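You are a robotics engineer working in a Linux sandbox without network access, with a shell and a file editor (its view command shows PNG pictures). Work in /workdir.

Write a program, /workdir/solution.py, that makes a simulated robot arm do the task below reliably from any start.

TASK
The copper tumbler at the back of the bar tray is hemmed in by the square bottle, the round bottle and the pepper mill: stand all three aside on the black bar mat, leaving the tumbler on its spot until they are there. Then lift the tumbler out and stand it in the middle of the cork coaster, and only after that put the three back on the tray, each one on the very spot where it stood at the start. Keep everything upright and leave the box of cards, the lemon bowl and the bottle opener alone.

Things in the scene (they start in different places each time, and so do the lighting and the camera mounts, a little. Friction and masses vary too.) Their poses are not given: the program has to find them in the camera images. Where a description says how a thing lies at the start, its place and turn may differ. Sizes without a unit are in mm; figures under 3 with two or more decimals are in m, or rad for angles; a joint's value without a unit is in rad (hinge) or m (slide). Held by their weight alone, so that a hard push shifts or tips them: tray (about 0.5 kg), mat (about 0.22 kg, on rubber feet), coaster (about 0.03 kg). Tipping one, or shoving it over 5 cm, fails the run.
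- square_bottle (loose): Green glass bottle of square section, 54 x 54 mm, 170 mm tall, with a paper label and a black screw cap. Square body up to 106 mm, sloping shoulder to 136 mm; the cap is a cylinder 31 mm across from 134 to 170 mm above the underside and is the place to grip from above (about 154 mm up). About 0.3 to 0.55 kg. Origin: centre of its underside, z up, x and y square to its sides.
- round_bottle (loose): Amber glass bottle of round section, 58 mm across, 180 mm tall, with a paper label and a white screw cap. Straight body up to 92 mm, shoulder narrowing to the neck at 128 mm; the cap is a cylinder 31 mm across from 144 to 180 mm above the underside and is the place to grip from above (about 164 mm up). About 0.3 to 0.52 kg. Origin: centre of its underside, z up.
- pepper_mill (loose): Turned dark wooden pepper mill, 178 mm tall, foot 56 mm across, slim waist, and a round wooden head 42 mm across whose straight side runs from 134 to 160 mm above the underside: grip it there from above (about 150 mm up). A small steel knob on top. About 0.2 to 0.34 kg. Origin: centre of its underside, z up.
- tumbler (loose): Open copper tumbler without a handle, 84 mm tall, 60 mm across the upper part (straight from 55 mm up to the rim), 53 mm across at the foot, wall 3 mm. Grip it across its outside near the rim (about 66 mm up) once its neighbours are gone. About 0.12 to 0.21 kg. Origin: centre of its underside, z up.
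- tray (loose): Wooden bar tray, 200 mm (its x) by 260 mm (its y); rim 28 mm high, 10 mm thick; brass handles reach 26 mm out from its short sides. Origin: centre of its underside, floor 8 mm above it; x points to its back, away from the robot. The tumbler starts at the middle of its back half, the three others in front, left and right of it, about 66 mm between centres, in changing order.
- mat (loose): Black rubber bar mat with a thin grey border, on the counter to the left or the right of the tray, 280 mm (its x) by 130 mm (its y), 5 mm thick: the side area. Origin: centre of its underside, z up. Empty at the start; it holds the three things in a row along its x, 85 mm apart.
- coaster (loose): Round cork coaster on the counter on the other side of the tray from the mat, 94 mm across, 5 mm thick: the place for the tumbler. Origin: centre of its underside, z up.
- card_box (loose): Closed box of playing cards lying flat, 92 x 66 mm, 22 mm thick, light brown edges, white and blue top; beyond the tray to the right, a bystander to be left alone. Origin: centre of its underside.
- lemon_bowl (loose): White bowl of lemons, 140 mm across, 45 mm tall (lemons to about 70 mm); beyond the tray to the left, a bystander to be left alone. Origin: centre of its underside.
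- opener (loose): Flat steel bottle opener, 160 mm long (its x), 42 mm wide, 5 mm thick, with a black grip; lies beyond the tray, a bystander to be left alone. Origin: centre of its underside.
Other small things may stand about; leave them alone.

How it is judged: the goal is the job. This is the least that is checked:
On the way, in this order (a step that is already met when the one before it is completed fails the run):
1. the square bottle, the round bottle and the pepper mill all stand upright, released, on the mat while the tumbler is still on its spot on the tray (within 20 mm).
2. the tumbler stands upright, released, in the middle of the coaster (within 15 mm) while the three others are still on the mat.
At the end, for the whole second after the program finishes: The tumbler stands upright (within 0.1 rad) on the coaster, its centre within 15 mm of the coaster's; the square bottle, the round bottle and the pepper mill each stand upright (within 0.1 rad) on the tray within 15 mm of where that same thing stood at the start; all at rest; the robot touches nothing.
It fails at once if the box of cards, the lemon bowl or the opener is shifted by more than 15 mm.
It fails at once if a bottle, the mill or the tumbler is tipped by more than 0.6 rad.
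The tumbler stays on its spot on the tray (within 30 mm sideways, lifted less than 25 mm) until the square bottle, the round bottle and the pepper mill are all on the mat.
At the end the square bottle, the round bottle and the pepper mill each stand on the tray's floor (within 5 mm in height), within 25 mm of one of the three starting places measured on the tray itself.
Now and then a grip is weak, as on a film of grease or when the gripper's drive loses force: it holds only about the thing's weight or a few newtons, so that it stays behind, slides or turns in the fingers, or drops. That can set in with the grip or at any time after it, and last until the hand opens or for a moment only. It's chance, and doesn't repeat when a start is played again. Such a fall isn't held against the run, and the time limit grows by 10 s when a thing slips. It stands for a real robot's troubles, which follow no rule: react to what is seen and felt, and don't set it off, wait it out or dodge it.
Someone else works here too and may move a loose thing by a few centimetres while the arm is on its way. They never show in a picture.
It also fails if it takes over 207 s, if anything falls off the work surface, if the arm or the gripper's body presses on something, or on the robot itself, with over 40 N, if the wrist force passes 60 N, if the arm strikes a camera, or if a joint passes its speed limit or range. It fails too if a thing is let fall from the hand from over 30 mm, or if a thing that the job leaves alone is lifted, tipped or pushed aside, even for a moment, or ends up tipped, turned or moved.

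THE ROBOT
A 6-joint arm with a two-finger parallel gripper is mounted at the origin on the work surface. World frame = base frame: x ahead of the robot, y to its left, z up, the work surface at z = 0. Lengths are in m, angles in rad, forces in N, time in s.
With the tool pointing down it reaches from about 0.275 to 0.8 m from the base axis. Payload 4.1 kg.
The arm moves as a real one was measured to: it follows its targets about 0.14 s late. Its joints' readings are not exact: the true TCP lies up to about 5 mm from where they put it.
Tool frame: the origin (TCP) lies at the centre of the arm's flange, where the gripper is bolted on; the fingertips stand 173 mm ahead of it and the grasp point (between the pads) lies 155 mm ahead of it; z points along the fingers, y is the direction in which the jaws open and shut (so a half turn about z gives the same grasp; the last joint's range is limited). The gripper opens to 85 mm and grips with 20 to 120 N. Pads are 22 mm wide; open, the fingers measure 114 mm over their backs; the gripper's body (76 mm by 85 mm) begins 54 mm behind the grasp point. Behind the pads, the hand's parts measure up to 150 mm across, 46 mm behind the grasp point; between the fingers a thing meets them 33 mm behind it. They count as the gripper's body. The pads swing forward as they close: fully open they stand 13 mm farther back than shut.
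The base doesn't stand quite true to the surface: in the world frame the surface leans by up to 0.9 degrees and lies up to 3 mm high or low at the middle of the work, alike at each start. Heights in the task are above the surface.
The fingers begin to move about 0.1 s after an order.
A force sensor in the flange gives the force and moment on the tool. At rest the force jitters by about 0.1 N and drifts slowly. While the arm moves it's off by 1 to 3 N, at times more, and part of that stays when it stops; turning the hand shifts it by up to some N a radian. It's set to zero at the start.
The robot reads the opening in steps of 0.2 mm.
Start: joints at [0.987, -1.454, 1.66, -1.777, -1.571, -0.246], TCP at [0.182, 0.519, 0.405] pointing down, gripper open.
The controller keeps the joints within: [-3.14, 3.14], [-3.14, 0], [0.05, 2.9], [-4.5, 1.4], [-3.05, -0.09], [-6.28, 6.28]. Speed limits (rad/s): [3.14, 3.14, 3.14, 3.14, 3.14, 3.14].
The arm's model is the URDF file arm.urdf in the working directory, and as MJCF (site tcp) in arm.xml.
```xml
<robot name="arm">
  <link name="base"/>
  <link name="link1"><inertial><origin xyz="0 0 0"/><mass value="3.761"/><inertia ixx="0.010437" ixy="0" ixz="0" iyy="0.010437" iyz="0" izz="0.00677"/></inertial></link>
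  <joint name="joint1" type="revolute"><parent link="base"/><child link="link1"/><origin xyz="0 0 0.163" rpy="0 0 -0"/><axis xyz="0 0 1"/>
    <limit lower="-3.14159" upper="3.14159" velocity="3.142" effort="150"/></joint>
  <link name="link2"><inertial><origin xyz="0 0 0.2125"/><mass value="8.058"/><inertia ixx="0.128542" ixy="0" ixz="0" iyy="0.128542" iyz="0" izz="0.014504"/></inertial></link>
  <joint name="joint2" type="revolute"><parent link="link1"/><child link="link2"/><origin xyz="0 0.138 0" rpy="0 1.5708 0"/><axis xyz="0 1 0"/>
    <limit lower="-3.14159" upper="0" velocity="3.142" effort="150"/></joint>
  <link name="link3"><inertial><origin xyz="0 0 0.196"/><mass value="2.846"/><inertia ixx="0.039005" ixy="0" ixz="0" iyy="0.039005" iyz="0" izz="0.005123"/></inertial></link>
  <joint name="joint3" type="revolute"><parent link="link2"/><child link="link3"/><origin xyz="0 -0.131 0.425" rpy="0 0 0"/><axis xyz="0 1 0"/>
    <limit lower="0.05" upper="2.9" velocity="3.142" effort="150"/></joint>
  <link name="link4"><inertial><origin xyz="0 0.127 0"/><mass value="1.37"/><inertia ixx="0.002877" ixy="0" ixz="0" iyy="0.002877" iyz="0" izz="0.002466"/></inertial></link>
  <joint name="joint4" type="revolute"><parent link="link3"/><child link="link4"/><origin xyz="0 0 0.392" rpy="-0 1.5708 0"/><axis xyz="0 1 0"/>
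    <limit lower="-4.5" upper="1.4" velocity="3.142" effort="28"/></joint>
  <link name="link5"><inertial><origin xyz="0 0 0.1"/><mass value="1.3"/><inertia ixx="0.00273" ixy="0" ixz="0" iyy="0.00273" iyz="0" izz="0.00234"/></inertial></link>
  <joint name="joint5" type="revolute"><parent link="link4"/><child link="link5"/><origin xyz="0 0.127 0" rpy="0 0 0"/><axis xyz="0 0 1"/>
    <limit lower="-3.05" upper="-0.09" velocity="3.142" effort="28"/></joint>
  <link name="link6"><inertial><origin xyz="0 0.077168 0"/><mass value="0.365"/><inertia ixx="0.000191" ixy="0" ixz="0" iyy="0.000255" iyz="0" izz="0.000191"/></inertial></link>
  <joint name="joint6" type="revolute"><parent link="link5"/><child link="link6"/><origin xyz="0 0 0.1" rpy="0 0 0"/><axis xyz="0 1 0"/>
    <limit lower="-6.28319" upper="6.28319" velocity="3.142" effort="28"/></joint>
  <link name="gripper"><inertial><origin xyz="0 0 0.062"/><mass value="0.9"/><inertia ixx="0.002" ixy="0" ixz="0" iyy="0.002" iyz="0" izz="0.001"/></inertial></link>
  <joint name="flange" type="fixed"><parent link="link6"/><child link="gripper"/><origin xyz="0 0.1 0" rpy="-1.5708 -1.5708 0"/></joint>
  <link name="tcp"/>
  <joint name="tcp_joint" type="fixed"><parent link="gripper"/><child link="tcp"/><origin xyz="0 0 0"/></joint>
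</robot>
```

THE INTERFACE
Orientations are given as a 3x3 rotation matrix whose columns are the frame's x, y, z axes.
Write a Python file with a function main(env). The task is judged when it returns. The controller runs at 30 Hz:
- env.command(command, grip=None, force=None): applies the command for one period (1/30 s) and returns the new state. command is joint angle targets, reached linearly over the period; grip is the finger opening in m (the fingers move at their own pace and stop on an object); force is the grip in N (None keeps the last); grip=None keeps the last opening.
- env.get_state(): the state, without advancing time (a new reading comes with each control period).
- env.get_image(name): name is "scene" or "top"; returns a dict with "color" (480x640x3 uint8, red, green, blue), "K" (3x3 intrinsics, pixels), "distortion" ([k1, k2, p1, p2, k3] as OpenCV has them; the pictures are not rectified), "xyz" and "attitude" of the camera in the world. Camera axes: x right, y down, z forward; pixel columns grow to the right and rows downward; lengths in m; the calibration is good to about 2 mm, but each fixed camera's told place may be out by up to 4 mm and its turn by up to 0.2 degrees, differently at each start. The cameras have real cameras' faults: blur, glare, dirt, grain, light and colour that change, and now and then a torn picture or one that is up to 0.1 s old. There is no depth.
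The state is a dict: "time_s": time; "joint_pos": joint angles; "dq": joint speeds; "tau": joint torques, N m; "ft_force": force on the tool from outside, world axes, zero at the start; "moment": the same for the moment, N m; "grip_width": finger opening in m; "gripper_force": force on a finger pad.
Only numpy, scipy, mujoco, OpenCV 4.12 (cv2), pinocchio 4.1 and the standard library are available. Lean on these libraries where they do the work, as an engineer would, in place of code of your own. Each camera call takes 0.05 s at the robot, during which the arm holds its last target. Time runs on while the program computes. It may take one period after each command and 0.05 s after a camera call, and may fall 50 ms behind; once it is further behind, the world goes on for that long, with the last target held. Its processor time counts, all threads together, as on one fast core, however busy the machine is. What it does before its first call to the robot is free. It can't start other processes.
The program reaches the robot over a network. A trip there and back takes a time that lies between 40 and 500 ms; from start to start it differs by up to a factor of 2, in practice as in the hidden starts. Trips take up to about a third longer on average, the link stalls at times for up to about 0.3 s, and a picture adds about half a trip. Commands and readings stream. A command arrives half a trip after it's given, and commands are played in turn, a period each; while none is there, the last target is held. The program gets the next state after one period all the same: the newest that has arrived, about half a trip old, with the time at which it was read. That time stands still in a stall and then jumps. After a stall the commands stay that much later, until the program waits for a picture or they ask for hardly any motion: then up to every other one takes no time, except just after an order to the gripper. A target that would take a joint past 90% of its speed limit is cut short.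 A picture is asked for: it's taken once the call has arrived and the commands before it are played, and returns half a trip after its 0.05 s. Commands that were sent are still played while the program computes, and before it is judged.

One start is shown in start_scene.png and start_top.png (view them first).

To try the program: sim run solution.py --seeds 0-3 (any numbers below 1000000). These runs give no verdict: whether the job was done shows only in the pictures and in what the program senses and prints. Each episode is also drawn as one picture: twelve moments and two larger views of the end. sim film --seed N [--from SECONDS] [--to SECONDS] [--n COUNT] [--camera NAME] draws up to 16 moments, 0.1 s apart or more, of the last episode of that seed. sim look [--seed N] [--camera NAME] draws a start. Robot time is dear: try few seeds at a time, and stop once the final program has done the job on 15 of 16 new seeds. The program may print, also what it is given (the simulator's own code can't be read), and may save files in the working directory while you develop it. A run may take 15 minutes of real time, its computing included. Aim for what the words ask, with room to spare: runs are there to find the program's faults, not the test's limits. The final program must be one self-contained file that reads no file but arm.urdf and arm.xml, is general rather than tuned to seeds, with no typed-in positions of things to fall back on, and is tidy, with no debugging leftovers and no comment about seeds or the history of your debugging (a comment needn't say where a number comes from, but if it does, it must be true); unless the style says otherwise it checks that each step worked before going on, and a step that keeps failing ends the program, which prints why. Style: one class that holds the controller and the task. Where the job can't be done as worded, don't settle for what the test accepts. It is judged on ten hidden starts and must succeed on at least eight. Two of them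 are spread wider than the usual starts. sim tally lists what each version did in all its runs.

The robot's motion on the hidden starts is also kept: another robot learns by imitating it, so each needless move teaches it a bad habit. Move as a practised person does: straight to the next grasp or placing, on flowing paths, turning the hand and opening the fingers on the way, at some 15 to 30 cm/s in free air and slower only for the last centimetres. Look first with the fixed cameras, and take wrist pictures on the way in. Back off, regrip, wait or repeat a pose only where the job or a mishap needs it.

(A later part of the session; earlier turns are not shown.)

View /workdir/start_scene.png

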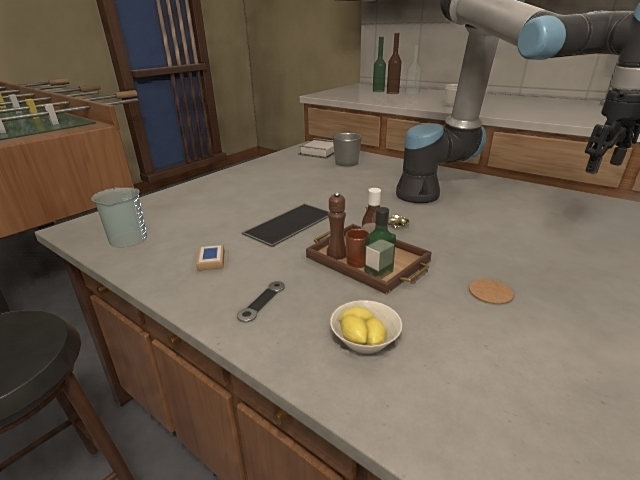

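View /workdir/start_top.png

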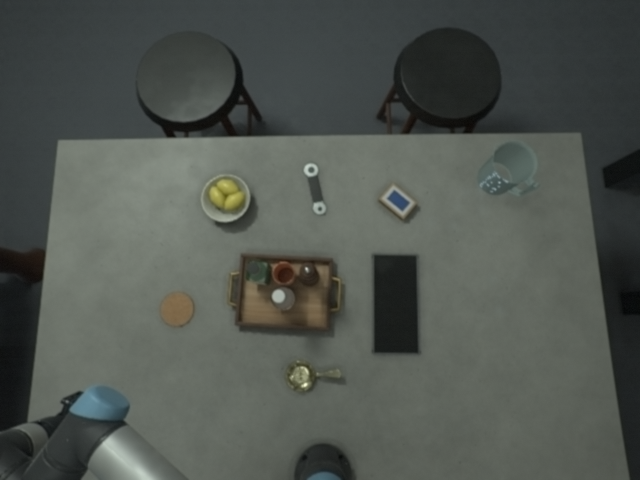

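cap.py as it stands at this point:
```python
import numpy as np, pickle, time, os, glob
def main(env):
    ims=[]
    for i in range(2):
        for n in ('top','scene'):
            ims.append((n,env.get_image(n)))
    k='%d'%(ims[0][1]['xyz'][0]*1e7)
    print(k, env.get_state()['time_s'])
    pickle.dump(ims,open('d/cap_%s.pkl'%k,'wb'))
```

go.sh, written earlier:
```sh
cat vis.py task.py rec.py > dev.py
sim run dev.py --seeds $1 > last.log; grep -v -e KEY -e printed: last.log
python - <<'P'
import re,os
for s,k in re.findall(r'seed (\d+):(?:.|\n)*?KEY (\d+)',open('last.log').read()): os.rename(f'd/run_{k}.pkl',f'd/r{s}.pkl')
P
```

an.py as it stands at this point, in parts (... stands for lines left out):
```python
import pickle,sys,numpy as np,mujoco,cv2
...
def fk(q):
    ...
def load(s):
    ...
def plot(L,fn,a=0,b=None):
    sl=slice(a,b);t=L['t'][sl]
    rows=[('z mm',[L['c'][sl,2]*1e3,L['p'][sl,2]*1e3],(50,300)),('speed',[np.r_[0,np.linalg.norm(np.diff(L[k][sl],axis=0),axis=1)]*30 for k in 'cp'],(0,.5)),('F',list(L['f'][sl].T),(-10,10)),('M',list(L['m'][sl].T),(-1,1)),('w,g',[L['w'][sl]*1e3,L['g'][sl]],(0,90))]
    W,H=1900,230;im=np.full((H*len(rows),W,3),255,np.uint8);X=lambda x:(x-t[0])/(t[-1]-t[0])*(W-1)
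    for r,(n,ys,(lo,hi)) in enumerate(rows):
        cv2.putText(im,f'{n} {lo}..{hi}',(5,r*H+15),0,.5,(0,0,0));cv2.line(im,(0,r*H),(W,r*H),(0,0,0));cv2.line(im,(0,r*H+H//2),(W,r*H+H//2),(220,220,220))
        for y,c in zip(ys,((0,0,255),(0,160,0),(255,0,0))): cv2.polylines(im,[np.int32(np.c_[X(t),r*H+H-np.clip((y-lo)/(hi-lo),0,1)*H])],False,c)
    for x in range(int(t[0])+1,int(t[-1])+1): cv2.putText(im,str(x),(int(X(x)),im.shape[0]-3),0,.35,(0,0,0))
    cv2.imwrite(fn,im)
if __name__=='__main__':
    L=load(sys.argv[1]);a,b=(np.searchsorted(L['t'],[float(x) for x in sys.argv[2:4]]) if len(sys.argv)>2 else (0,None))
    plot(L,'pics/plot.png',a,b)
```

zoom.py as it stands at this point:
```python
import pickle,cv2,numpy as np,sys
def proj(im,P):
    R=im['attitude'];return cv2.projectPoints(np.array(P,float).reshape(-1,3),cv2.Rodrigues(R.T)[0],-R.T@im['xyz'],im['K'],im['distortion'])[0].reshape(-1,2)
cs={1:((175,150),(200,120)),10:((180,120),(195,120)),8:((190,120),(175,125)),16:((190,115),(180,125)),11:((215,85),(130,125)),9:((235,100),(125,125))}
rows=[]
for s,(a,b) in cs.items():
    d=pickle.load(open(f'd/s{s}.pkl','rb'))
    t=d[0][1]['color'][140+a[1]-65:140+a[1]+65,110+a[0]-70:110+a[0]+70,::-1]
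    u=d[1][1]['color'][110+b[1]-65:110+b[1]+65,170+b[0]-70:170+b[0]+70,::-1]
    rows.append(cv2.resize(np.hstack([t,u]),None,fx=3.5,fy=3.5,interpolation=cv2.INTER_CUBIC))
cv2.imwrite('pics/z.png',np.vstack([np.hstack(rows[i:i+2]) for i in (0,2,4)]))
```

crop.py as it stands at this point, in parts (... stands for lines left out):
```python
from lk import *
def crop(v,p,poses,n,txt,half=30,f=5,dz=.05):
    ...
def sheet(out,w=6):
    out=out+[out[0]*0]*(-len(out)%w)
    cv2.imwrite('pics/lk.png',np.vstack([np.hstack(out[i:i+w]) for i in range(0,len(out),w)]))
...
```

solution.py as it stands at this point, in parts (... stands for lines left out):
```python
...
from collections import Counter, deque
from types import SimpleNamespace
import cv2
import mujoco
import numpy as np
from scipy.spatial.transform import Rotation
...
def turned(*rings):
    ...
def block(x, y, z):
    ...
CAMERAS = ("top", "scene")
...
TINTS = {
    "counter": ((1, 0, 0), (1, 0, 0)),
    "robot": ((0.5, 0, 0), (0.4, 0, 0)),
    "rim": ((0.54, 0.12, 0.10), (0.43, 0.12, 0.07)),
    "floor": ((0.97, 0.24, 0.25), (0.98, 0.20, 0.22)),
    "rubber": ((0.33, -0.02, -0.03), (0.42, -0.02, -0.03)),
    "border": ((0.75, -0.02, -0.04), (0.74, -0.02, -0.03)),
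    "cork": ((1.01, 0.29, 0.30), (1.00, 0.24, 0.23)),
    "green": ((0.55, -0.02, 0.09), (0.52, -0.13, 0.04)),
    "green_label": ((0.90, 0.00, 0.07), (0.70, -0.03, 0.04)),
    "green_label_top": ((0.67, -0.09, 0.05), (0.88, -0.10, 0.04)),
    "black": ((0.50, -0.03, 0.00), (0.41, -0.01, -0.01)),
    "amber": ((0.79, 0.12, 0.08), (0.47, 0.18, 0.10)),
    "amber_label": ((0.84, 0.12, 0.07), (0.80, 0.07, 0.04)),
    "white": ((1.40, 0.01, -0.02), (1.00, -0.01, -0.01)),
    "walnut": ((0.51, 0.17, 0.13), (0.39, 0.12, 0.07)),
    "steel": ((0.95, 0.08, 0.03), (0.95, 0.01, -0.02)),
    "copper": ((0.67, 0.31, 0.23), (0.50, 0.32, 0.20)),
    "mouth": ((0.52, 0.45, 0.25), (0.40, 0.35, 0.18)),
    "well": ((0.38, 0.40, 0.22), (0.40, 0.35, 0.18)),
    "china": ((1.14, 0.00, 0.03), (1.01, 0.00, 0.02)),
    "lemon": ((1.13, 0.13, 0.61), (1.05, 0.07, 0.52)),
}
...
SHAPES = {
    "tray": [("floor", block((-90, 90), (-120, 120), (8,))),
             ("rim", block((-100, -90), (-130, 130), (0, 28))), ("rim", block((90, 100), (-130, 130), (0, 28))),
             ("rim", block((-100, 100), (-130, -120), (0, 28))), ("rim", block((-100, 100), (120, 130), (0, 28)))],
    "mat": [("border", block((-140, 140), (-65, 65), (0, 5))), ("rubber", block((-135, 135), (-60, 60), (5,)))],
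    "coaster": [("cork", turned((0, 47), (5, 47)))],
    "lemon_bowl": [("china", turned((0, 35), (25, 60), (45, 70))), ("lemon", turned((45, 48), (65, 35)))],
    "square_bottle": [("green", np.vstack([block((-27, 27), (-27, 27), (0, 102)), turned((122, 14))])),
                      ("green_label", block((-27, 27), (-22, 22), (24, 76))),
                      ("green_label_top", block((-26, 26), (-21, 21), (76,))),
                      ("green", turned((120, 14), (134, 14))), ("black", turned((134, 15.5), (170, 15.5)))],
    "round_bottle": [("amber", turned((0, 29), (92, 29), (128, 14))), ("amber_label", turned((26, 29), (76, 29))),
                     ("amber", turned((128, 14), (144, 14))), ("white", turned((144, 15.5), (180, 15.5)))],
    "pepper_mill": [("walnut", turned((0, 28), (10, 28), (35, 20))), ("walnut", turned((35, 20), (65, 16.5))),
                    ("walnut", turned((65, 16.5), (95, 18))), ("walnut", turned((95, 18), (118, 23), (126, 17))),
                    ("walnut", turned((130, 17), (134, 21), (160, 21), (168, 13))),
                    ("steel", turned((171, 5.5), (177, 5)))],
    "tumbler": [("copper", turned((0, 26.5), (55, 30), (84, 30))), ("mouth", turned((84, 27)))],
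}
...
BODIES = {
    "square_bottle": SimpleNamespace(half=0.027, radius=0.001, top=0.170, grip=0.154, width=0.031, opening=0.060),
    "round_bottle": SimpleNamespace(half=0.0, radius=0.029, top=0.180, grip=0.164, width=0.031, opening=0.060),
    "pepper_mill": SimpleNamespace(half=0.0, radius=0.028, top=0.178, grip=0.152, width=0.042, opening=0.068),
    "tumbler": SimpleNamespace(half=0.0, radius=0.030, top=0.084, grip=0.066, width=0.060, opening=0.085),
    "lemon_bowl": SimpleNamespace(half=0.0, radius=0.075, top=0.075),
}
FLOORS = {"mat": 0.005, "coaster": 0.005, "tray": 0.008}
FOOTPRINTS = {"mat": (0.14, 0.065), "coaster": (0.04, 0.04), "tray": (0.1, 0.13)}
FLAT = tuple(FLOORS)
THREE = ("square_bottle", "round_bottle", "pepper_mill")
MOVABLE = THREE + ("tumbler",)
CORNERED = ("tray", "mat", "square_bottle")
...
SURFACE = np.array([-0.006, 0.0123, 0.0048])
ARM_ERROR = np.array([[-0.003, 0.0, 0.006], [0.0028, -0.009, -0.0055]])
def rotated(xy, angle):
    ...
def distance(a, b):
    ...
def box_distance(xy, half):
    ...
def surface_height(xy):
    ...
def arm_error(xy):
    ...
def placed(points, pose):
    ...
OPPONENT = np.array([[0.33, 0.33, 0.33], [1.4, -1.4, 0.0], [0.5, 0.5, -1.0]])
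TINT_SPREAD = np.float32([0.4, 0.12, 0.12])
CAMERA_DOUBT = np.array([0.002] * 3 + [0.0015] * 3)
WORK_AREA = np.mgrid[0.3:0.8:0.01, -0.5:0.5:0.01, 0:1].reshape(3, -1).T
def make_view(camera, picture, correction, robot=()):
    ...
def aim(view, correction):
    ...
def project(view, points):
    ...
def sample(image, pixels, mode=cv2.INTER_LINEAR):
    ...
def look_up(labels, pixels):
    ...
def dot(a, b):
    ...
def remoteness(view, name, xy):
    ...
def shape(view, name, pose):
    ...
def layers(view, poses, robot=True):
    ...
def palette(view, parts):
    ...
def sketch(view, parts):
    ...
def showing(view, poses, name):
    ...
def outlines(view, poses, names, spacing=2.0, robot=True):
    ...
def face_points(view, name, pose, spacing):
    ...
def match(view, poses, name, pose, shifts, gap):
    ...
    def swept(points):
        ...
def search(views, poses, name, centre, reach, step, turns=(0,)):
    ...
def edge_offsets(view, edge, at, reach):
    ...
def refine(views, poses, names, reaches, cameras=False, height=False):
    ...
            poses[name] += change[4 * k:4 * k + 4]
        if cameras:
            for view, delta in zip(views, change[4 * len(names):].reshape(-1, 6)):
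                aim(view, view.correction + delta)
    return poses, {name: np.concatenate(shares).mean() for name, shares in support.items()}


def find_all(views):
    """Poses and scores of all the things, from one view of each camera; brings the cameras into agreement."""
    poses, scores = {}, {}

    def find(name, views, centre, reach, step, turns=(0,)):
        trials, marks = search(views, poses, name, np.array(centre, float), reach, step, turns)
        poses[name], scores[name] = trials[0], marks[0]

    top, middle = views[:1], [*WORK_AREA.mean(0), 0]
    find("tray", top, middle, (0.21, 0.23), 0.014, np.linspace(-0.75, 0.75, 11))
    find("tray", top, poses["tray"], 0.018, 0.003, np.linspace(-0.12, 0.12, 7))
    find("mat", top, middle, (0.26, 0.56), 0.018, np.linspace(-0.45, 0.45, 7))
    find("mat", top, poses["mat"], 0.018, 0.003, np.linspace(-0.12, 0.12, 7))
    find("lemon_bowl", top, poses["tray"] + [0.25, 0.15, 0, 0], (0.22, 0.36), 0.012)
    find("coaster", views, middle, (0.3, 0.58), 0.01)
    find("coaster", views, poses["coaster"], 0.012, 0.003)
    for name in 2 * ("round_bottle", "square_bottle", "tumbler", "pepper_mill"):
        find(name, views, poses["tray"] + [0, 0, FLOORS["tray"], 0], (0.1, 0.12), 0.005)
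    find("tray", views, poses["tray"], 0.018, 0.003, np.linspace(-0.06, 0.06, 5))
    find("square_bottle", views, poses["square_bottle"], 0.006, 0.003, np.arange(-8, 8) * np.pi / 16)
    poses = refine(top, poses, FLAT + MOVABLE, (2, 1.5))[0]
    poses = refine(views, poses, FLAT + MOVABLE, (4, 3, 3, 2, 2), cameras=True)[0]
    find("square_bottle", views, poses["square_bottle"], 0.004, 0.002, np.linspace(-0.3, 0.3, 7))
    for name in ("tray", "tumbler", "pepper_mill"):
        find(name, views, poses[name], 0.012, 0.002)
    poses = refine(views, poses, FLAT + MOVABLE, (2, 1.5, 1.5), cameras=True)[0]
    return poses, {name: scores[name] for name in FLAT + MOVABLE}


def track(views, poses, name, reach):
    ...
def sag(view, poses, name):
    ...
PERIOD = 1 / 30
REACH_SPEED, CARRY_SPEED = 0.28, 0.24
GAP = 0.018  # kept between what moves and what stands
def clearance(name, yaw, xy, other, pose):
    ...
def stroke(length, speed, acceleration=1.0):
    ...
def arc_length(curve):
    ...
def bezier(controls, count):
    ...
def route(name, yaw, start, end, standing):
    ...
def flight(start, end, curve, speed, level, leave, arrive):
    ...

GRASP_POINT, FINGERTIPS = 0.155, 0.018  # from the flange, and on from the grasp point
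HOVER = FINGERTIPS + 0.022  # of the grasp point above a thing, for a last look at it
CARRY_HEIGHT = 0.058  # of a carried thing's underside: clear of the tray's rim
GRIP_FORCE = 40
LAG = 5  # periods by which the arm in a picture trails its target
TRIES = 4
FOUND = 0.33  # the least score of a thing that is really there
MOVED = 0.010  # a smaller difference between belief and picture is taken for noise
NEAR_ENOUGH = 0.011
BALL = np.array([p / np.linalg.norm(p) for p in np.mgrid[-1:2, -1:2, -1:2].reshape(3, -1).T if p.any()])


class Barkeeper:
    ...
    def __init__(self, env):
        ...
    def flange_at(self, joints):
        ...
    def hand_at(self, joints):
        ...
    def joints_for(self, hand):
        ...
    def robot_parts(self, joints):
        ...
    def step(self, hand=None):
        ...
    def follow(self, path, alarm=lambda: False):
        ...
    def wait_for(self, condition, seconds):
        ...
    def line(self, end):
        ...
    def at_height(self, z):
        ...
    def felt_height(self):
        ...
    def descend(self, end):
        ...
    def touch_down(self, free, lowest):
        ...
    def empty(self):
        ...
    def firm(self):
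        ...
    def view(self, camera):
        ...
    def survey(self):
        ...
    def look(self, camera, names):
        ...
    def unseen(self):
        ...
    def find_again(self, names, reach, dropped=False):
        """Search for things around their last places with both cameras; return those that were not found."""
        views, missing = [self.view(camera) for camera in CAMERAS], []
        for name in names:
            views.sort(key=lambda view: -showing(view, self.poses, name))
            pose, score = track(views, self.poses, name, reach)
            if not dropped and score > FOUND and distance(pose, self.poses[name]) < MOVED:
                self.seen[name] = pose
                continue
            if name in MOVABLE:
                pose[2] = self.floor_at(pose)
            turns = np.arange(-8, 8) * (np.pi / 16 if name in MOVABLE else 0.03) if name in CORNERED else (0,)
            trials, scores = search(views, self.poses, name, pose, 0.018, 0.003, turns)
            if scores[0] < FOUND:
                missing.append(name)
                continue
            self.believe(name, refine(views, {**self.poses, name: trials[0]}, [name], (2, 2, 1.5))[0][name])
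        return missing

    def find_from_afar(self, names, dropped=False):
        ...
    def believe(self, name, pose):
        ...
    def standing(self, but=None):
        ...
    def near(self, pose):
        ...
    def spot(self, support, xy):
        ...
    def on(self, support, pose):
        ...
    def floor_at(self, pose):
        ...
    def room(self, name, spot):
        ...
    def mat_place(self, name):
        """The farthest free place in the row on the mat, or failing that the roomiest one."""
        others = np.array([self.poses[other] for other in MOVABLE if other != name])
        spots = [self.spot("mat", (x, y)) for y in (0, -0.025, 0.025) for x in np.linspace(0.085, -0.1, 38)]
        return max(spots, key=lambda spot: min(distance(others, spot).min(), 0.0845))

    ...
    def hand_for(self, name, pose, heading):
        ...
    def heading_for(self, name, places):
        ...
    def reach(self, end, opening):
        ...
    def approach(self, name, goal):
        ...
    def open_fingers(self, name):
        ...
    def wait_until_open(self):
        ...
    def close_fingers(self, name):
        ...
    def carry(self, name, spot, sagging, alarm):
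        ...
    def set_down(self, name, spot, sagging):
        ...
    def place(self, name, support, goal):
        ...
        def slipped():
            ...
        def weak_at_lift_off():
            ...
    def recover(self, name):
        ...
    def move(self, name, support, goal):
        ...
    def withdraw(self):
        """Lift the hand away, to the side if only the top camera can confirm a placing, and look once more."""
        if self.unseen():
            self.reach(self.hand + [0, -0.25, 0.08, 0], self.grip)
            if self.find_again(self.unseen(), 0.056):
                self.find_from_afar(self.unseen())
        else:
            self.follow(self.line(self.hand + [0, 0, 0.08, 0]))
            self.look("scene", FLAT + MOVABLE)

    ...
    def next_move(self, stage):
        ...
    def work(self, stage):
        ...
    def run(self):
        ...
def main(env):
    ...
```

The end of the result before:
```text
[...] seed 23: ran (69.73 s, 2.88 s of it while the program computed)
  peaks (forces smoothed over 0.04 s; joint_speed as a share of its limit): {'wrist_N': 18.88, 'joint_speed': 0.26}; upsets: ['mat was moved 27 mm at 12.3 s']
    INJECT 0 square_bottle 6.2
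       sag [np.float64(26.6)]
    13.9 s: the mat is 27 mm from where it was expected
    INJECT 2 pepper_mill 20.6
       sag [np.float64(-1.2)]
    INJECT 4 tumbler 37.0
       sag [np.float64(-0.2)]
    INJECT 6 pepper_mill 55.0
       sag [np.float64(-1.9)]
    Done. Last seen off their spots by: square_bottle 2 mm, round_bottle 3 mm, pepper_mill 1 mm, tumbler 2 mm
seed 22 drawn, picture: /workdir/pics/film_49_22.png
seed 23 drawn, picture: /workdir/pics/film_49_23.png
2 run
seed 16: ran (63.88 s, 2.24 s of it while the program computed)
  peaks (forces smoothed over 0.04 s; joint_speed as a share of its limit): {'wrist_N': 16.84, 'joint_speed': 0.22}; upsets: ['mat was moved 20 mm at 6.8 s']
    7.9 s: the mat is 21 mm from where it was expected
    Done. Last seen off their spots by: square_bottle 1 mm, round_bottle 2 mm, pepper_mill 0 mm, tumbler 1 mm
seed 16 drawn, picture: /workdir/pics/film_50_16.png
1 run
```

```bash
cd /workdir; sim film --seed 22 --from 18 --to 27 --n 12; cat > mp.py <<'E'
from an import *
L=load(sys.argv[1]);t,u=np.unique(L['t'],return_index=True);T=np.arange(t[0],t[-1],.05)
p=np.array([np.interp(T,t,c) for c in L['p'][u].T]).T;v=np.linalg.norm(np.gradient(p,.05,axis=0),axis=1);w=np.interp(T,t,L['w'][u])
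im=np.full((1100,1900,3),255,np.uint8)
for r,(a,b) in enumerate(((0,33),(33,66))):
    m=(T>=a)&(T<b);X=(T[m]-a)/33*1900
    for y,c in ((v/.4,(0,0,255)),(p[:,2]/.3,(0,150,0)),(w/.3,(255,0,0))): cv2.polylines(im,[np.int32(np.c_[X,r*300+290-y[m]*280])],False,c)
    for k in range(a,b): cv2.putText(im,str(k),(int((k-a)/33*1900),r*300+299),0,.35,(0,0,0))
cv2.polylines(im,[np.int32(np.c_[500-p[:,1]*900,1090-(p[:,0]-.17)*900])],False,(0,0,0))
cv2.polylines(im,[np.int32(np.c_[1450-p[:,1]*900,1050-(p[:,2])*900])],False,(0,0,0))
cv2.imwrite('pics/plot.png',im)
E
python mp.py 19
```

View /workdir/pics/plot.png

```text
picture: /workdir/pics/part_0_22.png
```

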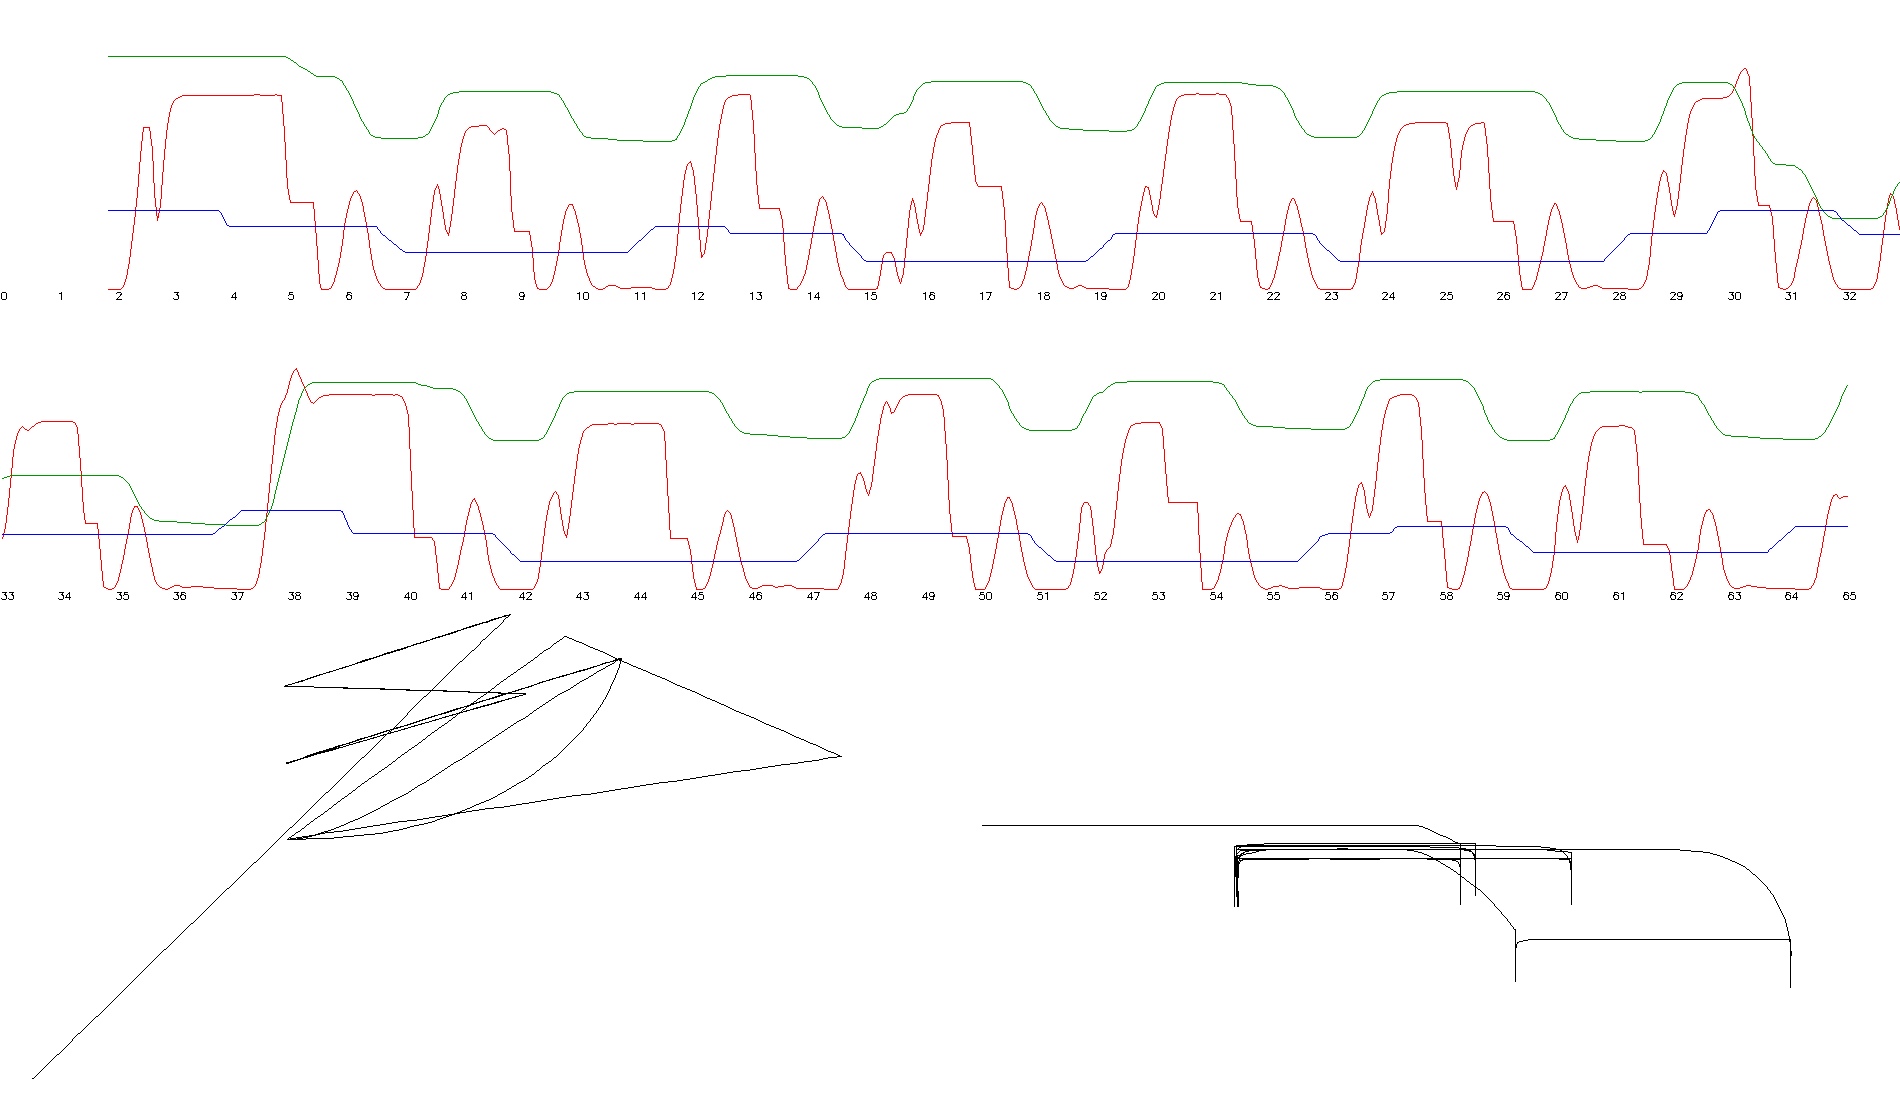

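```bash
cd /workdir; python - <<'E'
t=open('solution.py').read()
def rep(a,b):
    global t
    assert a in t,a
    t=t.replace(a,b)
rep("self.reach(self.hand + [0, -0.25, 0.08, 0], self.grip)","self.reach(np.r_[rotated(self.hand[:2], -0.45), self.hand[2] + 0.08, self.hand[3]], self.grip)")
rep('''            if scores[0] < FOUND:
                missing.append(name)
                continue
            self.believe(name, refine(views, {**self.poses, name: trials[0]}, [name], (2, 2, 1.5))[0][name])
''','''            fit, support = refine(views, {**self.poses, name: trials[0]}, [name], (2, 2, 1.5))
            if scores[0] > FOUND and support[name] > 0.22:
                self.believe(name, fit[name])
            else:
                missing.append(name)
''')
rep('''        return max(spots, key=lambda spot: min(distance(others, spot).min(), 0.0845))''','''        return max(spots, key=lambda spot: (np.hypot(*spot[:2]) < 0.83, min(distance(others, spot).min(), 0.0845)))''')
rep("The farthest free place in the row on the mat, or","The farthest free place within reach in the row on the mat, or")
open('solution.py','w').write(t)
E
sim run cap.py --seeds 100-139 | grep -v -e peaks -e printed > caplog; cat > t14.py <<'E'
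import re,os,pickle,sys
from solution import *
from multiprocessing import Pool
np.set_printoptions(precision=1,suppress=True,linewidth=200)
for s,k in re.findall(r'seed (\d+):.*\n\s+(\d+)',open('caplog').read()):
    if os.path.exists(f'd/cap_{k}.pkl'): os.rename(f'd/cap_{k}.pkl',f'd/s{s}.pkl')
def job(s):
  d=pickle.load(open(f'd/s{s}.pkl','rb'));R=[]
  for k in (0,2):
    vs=[make_view(n,p,np.zeros(6)) for n,p in d[k:k+2]];P,sc=find_all(vs);R.append(P)
  N=FLAT+MOVABLE;sup=refine(vs,P,N,(1.5,))[1];rep=np.array([distance(R[0][n],P[n])*1e3 for n in N])
  tr=np.array([distance(track([vs[1]],P,n,.056)[0],P[n])*1e3 if showing(vs[1],P,n)>.45 else -1 for n in N])
  v=vs[0];p=d[2][1];c=project(v,np.array([[.56,0,0]]))[0];M=np.array([[1,0,190-c[0]],[0,1,125-c[1]]])
  o=cv2.warpAffine(cv2.undistort(p['color'],p['K'],p['distortion'])[...,::-1].copy(),M,(380,225))
  for n,e in outlines(v,P,list(P)).items():
    for q in project(v,placed(e.points,P[n])): cv2.circle(o,tuple(np.int32(np.round(M@[*q,1]))),0,(255,255,0))
  cv2.putText(o,str(s),(3,14),0,.5,(0,0,255))
  return s,rep,np.array([sup[n] for n in N]),min(sc.values()),tr,o
with Pool(4) as p: out=p.map(job,range(100,140))
for s,rep,sup,sc,tr,_ in out:
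    if rep.max()>2.5 or sup.min()<.38 or sc<.45 or tr.max()>6: print(s,rep,sup*10,round(sc,2),tr)
cv2.imwrite('pics/lk.png',np.vstack([np.hstack([o[-1] for o in out[i:i+5]]) for i in range(0,40,5)]))
E
OMP_NUM_THREADS=1 OPENBLAS_NUM_THREADS=1 python t14.py
```

View /workdir/pics/lk.png

```text
109 [0.3 0.7 0.5 0.3 0.2 0.3 1.7] [4.7 6.1 4.2 2.9 5.8 7.4 4.9] 0.5 [ 1.5  2.   5.6  1.2  1.3 -1.   2. ]
110 [0.6 0.8 0.6 0.8 0.5 0.5 2.6] [4.7 5.3 5.  5.7 5.7 6.4 5.7] 0.39 [1.3 2.5 0.5 0.7 1.7 0.3 0.3]
112 [0.3 0.6 0.5 2.1 0.1 0.8 0.6] [5.9 6.4 3.6 3.7 6.9 5.2 5.3] 0.56 [0.5 1.2 2.4 2.2 1.3 1.3 0.7]
114 [0.3 1.6 0.3 3.9 0.5 0.4 0.4] [5.8 4.7 5.4 4.7 7.  7.2 5.3] 0.56 [ 0.2  2.   1.9  2.2  1.  -1.   1.6]
118 [0.1 0.2 1.5 0.1 0.1 0.1 0.1] [5.4 4.7 2.6 5.5 6.1 6.6 4.5] 0.54 [ 1.8  1.3  2.6  0.3  0.7 -1.  -1. ]
122 [0.1 0.8 0.1 0.  0.  0.1 0.3] [6.2 7.1 4.3 5.7 6.8 6.8 4.4] 0.42 [ 0.   0.9  2.6 -1.   0.8  0.4  1. ]
123 [ 0.5  0.2  0.6  0.3  0.4  0.7 10.1] [5.2 5.7 4.2 4.7 4.7 4.6 2.5] 0.35 [0.9 1.7 1.9 0.2 1.  1.6 2.3]
128 [0.7 0.7 1.2 1.8 0.7 1.1 2. ] [4.5 6.5 4.7 5.8 6.8 5.9 5. ] 0.55 [ 0.6  1.1  8.3 -1.   1.1  1.3  1.6]
132 [0.6 1.1 0.9 0.8 1.1 0.8 1.4] [6.1 5.  5.8 4.7 6.4 6.9 5.2] 0.45 [0.2 1.8 0.9 3.3 1.6 0.4 1.1]
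```

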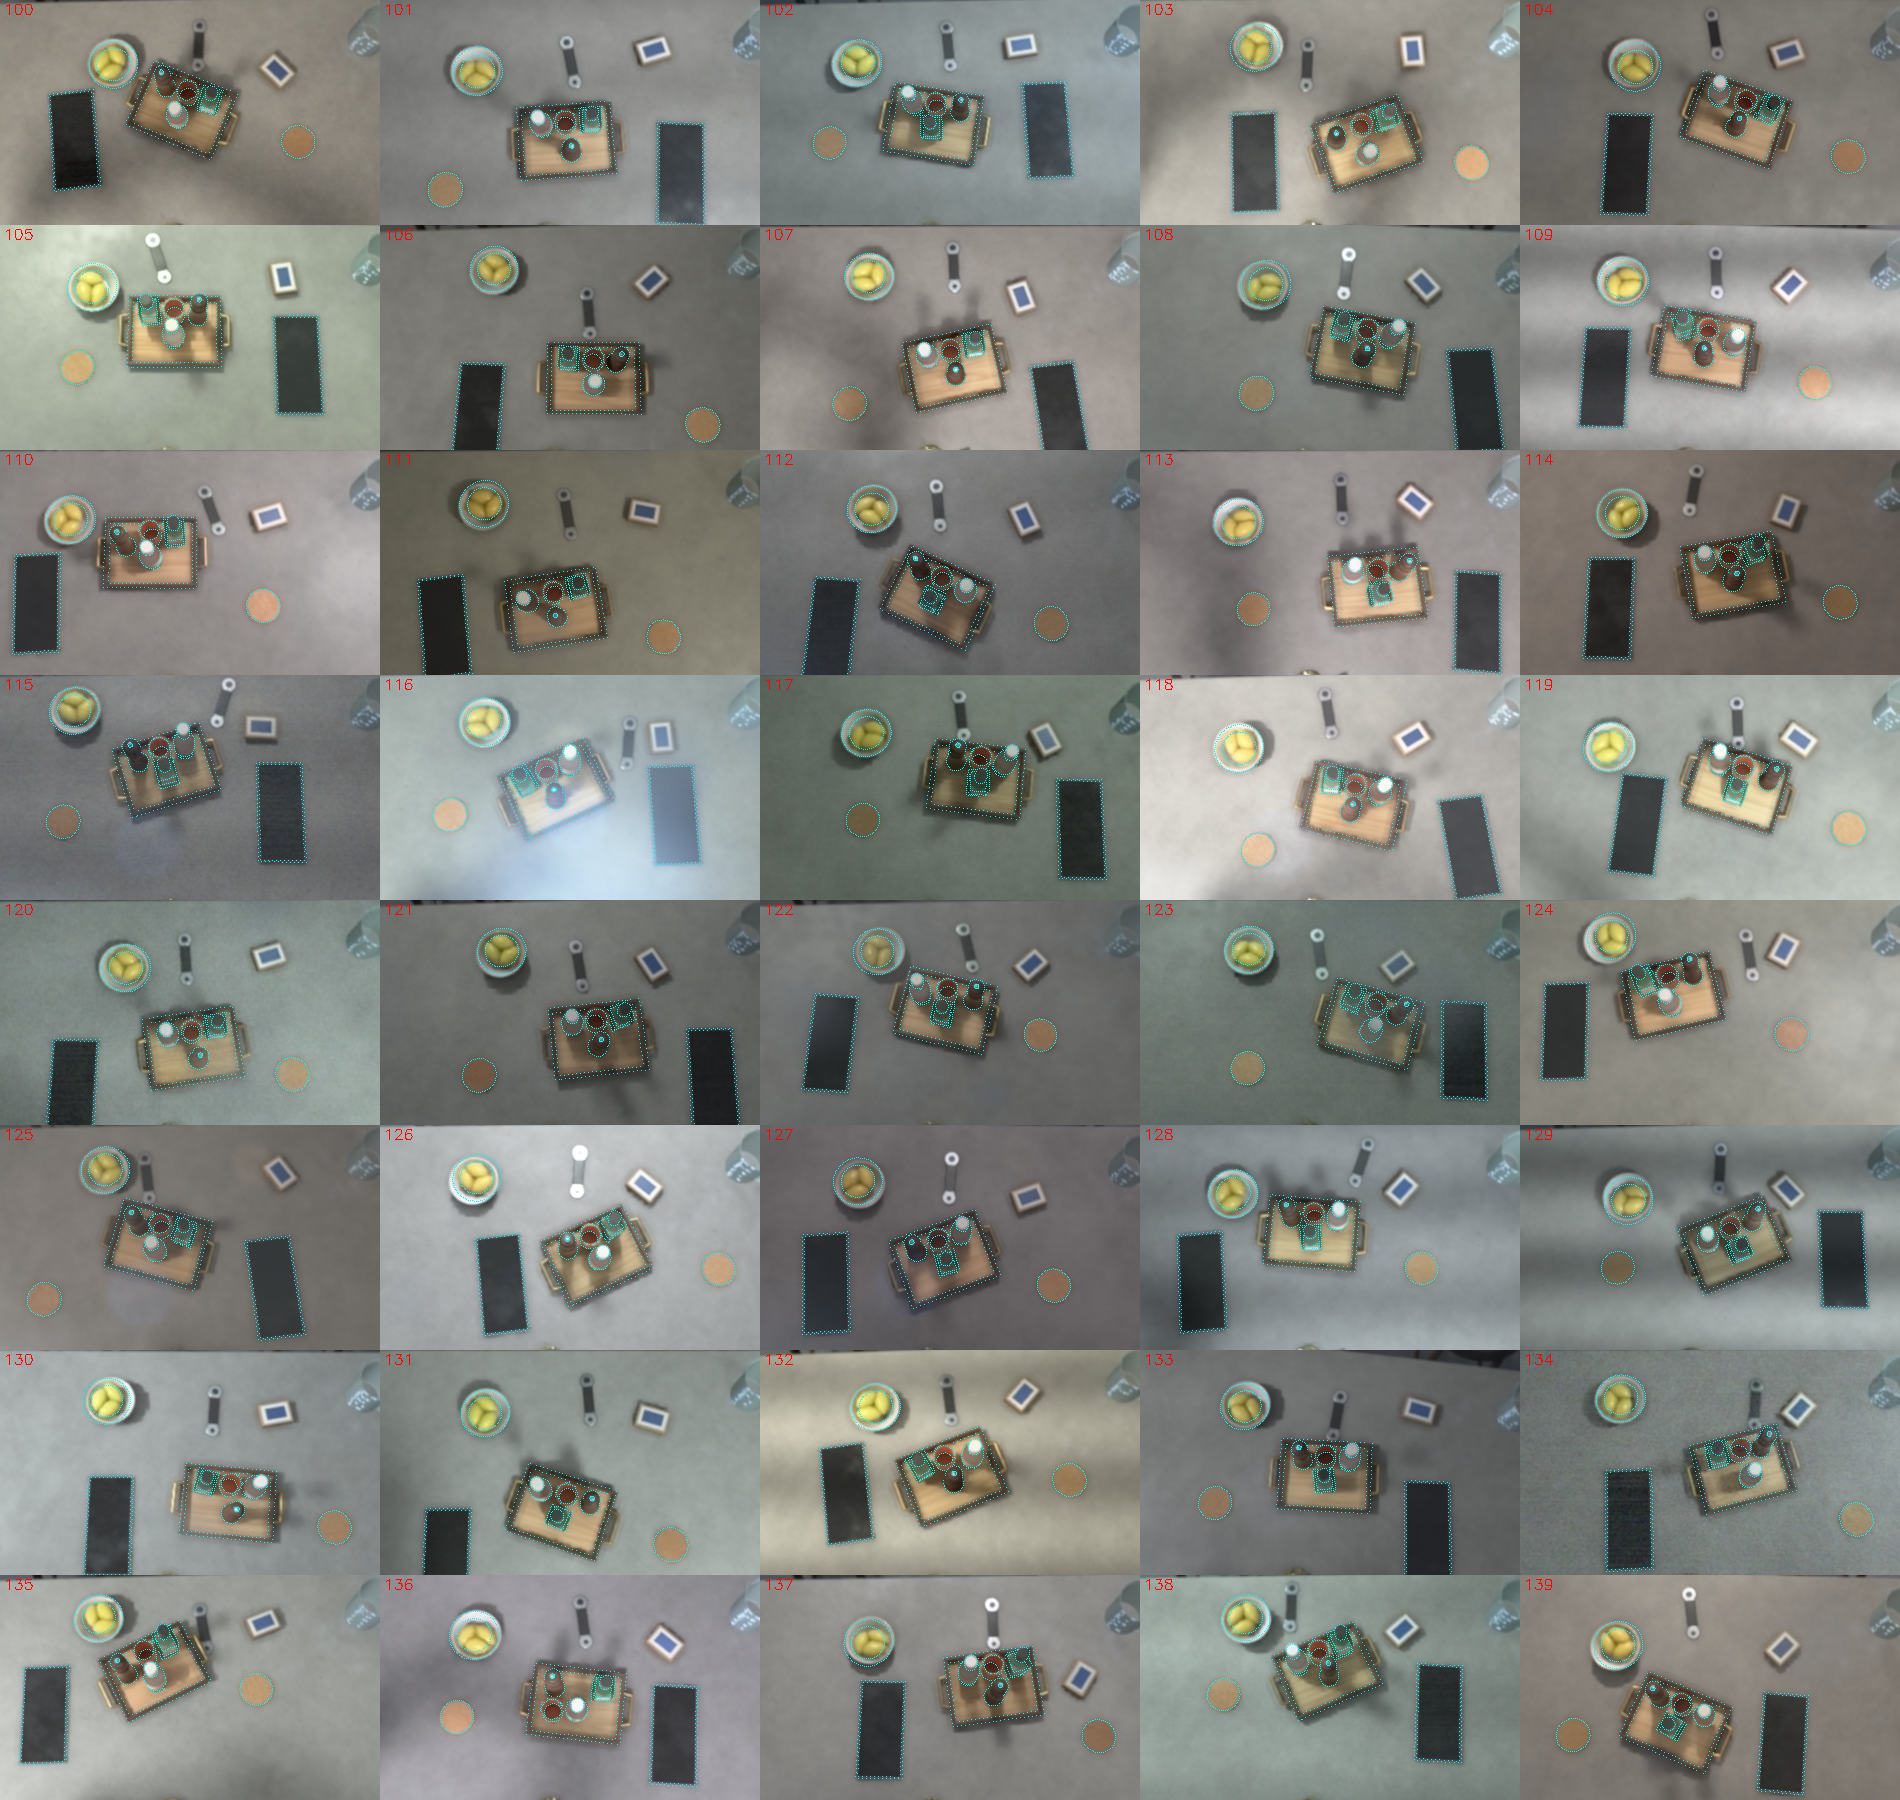

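```bash
cd /workdir; python - <<'E'
import crop,pickle,numpy as np
from solution import *
crop.outlines,crop.project,crop.placed=outlines,project,placed
out=[]
for s in (118,123,109,128):
    d=pickle.load(open(f'd/s{s}.pkl','rb'));vs=[make_view(n,p,np.zeros(6)) for n,p in d[2:4]];P,sc=find_all(vs);print(s,{k:round(float(v),2) for k,v in sc.items()})
    out+=[crop.crop(vs[i],d[2+i][1],P,'tray',str(s),60,4) for i in (0,1)]
crop.sheet(out,4)
E
```

View /workdir/pics/lk.png

```text
118 {'mat': 0.8, 'coaster': 0.54, 'tray': 0.63, 'square_bottle': 0.58, 'round_bottle': 0.59, 'pepper_mill': 0.72, 'tumbler': 0.61}
123 {'mat': 0.77, 'coaster': 0.65, 'tray': 0.49, 'square_bottle': 0.52, 'round_bottle': 0.56, 'pepper_mill': 0.61, 'tumbler': 0.35}
109 {'mat': 0.83, 'coaster': 0.6, 'tray': 0.67, 'square_bottle': 0.5, 'round_bottle': 0.6, 'pepper_mill': 0.81, 'tumbler': 0.62}
128 {'mat': 0.81, 'coaster': 0.73, 'tray': 0.64, 'square_bottle': 0.61, 'round_bottle': 0.59, 'pepper_mill': 0.63, 'tumbler': 0.55}
```

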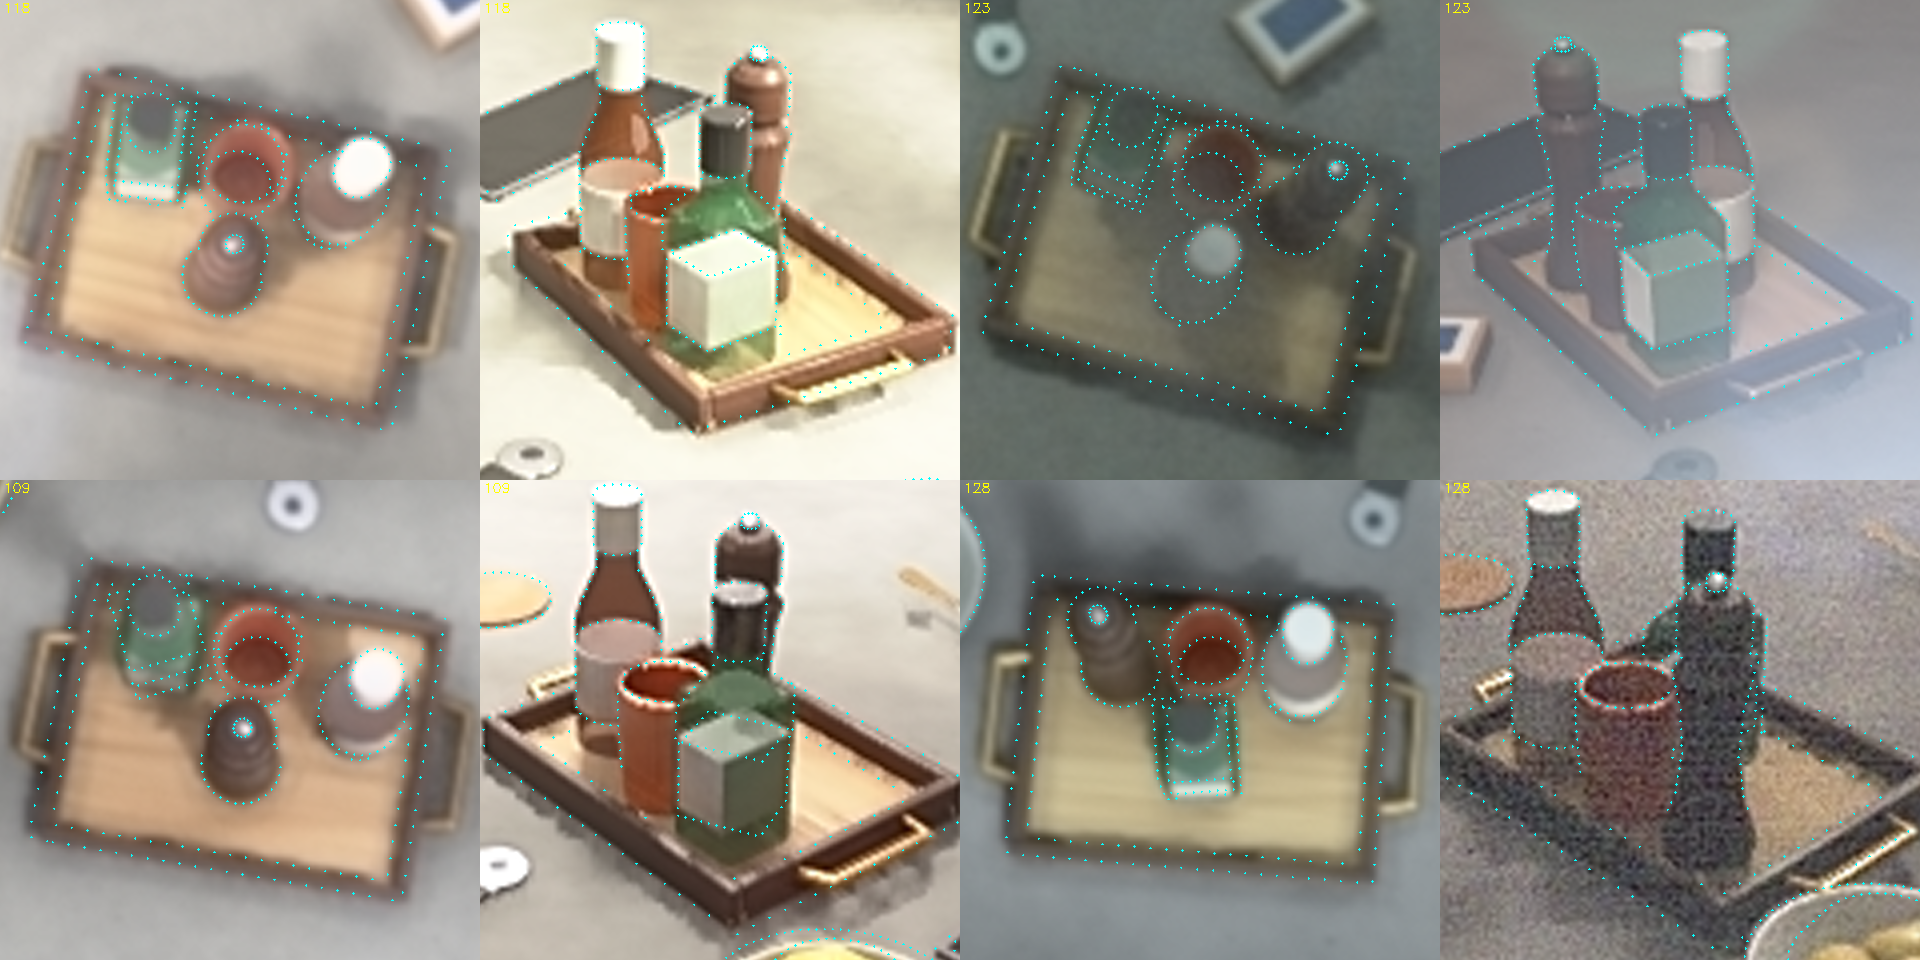

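```bash
cd /workdir; python - <<'E'
t=open('solution.py').read()
def rep(a,b):
    global t
    assert a in t,a
    t=t.replace(a,b)
rep('''def find_all(views):''','''def best_fit(views, poses, name, trials, count=6):
    """Refine the first few trial poses that differ from one another; return the best fit and its support."""
    fits = []
    while len(trials) and len(fits) < count:
        fit, support = refine(views, {**poses, name: trials[0]}, [name], (2, 2, 1.5))
        fits.append((fit[name], support[name]))
        turn = np.abs(trials[:, 3] - trials[0, 3])
        trials = trials[(distance(trials, trials[0]) > 0.005) | (turn > 0.25)]
    return max(fits, key=lambda fit: fit[1])


def find_all(views):''')
rep('''    find("square_bottle", views, poses["square_bottle"], 0.004, 0.002, np.linspace(-0.3, 0.3, 7))
    for name in ("tray", "tumbler", "pepper_mill"):
        find(name, views, poses[name], 0.012, 0.002)
''','''    trials = poses["square_bottle"] + np.outer(np.arange(10) * np.pi / 10, [0, 0, 0, 1])
    poses["square_bottle"] = best_fit(views, poses, "square_bottle", trials, len(trials))[0]
    for name in ("square_bottle", "pepper_mill", "tumbler", "tray"):
        trials = search(views, poses, name, poses[name], 0.012, 0.003)[0]
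        poses[name] = best_fit(views, poses, name, np.vstack([poses[name], trials]), 4)[0]
''')
rep('''            fit, support = refine(views, {**self.poses, name: trials[0]}, [name], (2, 2, 1.5))
            if scores[0] > FOUND and support[name] > 0.22:
                self.believe(name, fit[name])''','''            fit, support = best_fit(views, self.poses, name, trials, 4)
            if scores[0] > FOUND and support > 0.2:
                self.believe(name, fit)''')
rep("name, trials, count=6)","name, trials, count)")
rep("FOUND = 0.33","FOUND = 0.28")
open('solution.py','w').write(t)
E
sed -i 's/range(100,140))/[*range(100,140),*range(20)])/' t14.py; OMP_NUM_THREADS=1 OPENBLAS_NUM_THREADS=1 python t14.py; bash go.sh 123; bash go.sh 109;  bash go.sh 136
```

```text
102 [0.4 0.1 2.7 3.8 0.2 0.3 0.1] [6.3 6.5 5.5 5.1 6.5 7.1 5.4] 0.53 [ 0.9  0.1  3.3 -1.   1.1  0.9  0.9]
104 [0.  0.5 0.1 0.  0.  0.  0.1] [5.1 6.6 5.4 6.6 6.  6.7 5.5] 0.61 [1.  0.4 7.4 0.4 1.1 0.6 1.7]
105 [0.2 0.3 0.1 0.2 0.2 0.2 0.1] [6.  6.8 5.4 5.6 5.7 6.6 5.8] 0.42 [ 0.8  0.6  1.4  0.9 -1.   0.8  0.5]
110 [0.3 0.6 0.3 0.4 0.2 0.3 0.2] [4.8 5.3 5.2 5.7 5.7 6.2 5.8] 0.39 [1.2 2.5 1.  0.2 1.7 0.2 0.5]
113 [0.3 0.4 0.3 0.2 0.3 0.3 0.5] [5.7 6.2 6.  5.6 7.2 6.1 4.8] 0.56 [ 1.7  0.2  1.  -1.   1.   0.3  6.4]
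122 [0.1 0.7 0.1 0.1 0.  0.4 0. ] [6.2 7.1 4.9 5.6 6.7 6.9 4.5] 0.43 [ 0.1  0.8  0.9 -1.   0.9  0.6  0.9]
123 [0.3 0.1 0.4 0.2 0.2 0.5 0.5] [5.2 5.7 4.1 4.6 4.6 4.7 2.9] 0.32 [ 1.   2.   0.9  0.1  1.2  1.4 -1. ]
127 [0.1 0.7 0.2 0.1 0.1 0.1 0.2] [5.5 6.9 5.9 6.1 6.7 6.8 5.3] 0.38 [0.1 1.6 0.5 1.2 1.5 0.6 1. ]
128 [0.4 0.4 0.1 0.2 0.3 0.7 0.4] [4.5 6.5 4.9 5.8 7.  6.  5.4] 0.52 [ 0.8  1.3  8.7 -1.   0.9  1.1  0.7]
132 [0.2 1.  0.2 0.2 0.7 0.2 0.3] [6.  5.  5.9 5.5 6.5 6.8 5.3] 0.44 [0.4 1.6 0.8 0.4 1.7 0.7 1.3]
11 [0.1 0.3 6.7 0.3 0.1 0.1 0.6] [4.9 5.2 3.6 6.  6.3 6.8 4.7] 0.55 [0.9 0.6 2.2 0.3 0.5 0.9 0.8]
12 [0.1 0.1 0.2 0.1 0.1 0.1 0. ] [6.3 6.9 4.9 3.3 6.4 7.  4.5] 0.49 [ 0.5  0.3  0.5  1.9  0.6 -1.   1. ]
13 [0.2 0.5 0.2 3.4 0.2 0.1 0.2] [5.6 6.3 5.7 4.7 6.  6.6 5.4] 0.55 [ 1.4  0.9  0.7 -1.   0.6  1.2  0.7]
seed 123: ran (65.29 s, 3.14 s of it while the program computed)
  peaks (forces smoothed over 0.04 s; joint_speed as a share of its limit): {'wrist_N': 18.35, 'joint_speed': 0.23}; upsets: ['mat was moved 18 mm at 5.3 s']
    9.4 s: the mat is 18 mm from where it was expected
    Done. Last seen off their spots by: square_bottle 0 mm, round_bottle 1 mm, pepper_mill 2 mm, tumbler 0 mm
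seed 123 drawn, picture: /workdir/pics/film_91_123.png
1 run
seed 109: ran (65.33 s, 2.73 s of it while the program computed)
  peaks (forces smoothed over 0.04 s; joint_speed as a share of its limit): {'wrist_N': 14.84, 'joint_speed': 0.21}
    Done. Last seen off their spots by: square_bottle 3 mm, round_bottle 5 mm, pepper_mill 2 mm, tumbler 4 mm
seed 109 drawn, picture: /workdir/pics/film_92_109.png
1 run
seed 136: ran (65.11 s, 2.77 s of it while the program computed)
  peaks (forces smoothed over 0.04 s; joint_speed as a share of its limit): {'wrist_N': 14.84, 'joint_speed': 0.21}; upsets: ['mat was moved 29 mm at 8.1 s']
    8.9 s: the mat is 29 mm from where it was expected
    Done. Last seen off their spots by: square_bottle 1 mm, round_bottle 1 mm, pepper_mill 1 mm, tumbler 2 mm
seed 136 drawn, picture: /workdir/pics/film_93_136.png
1 run
```

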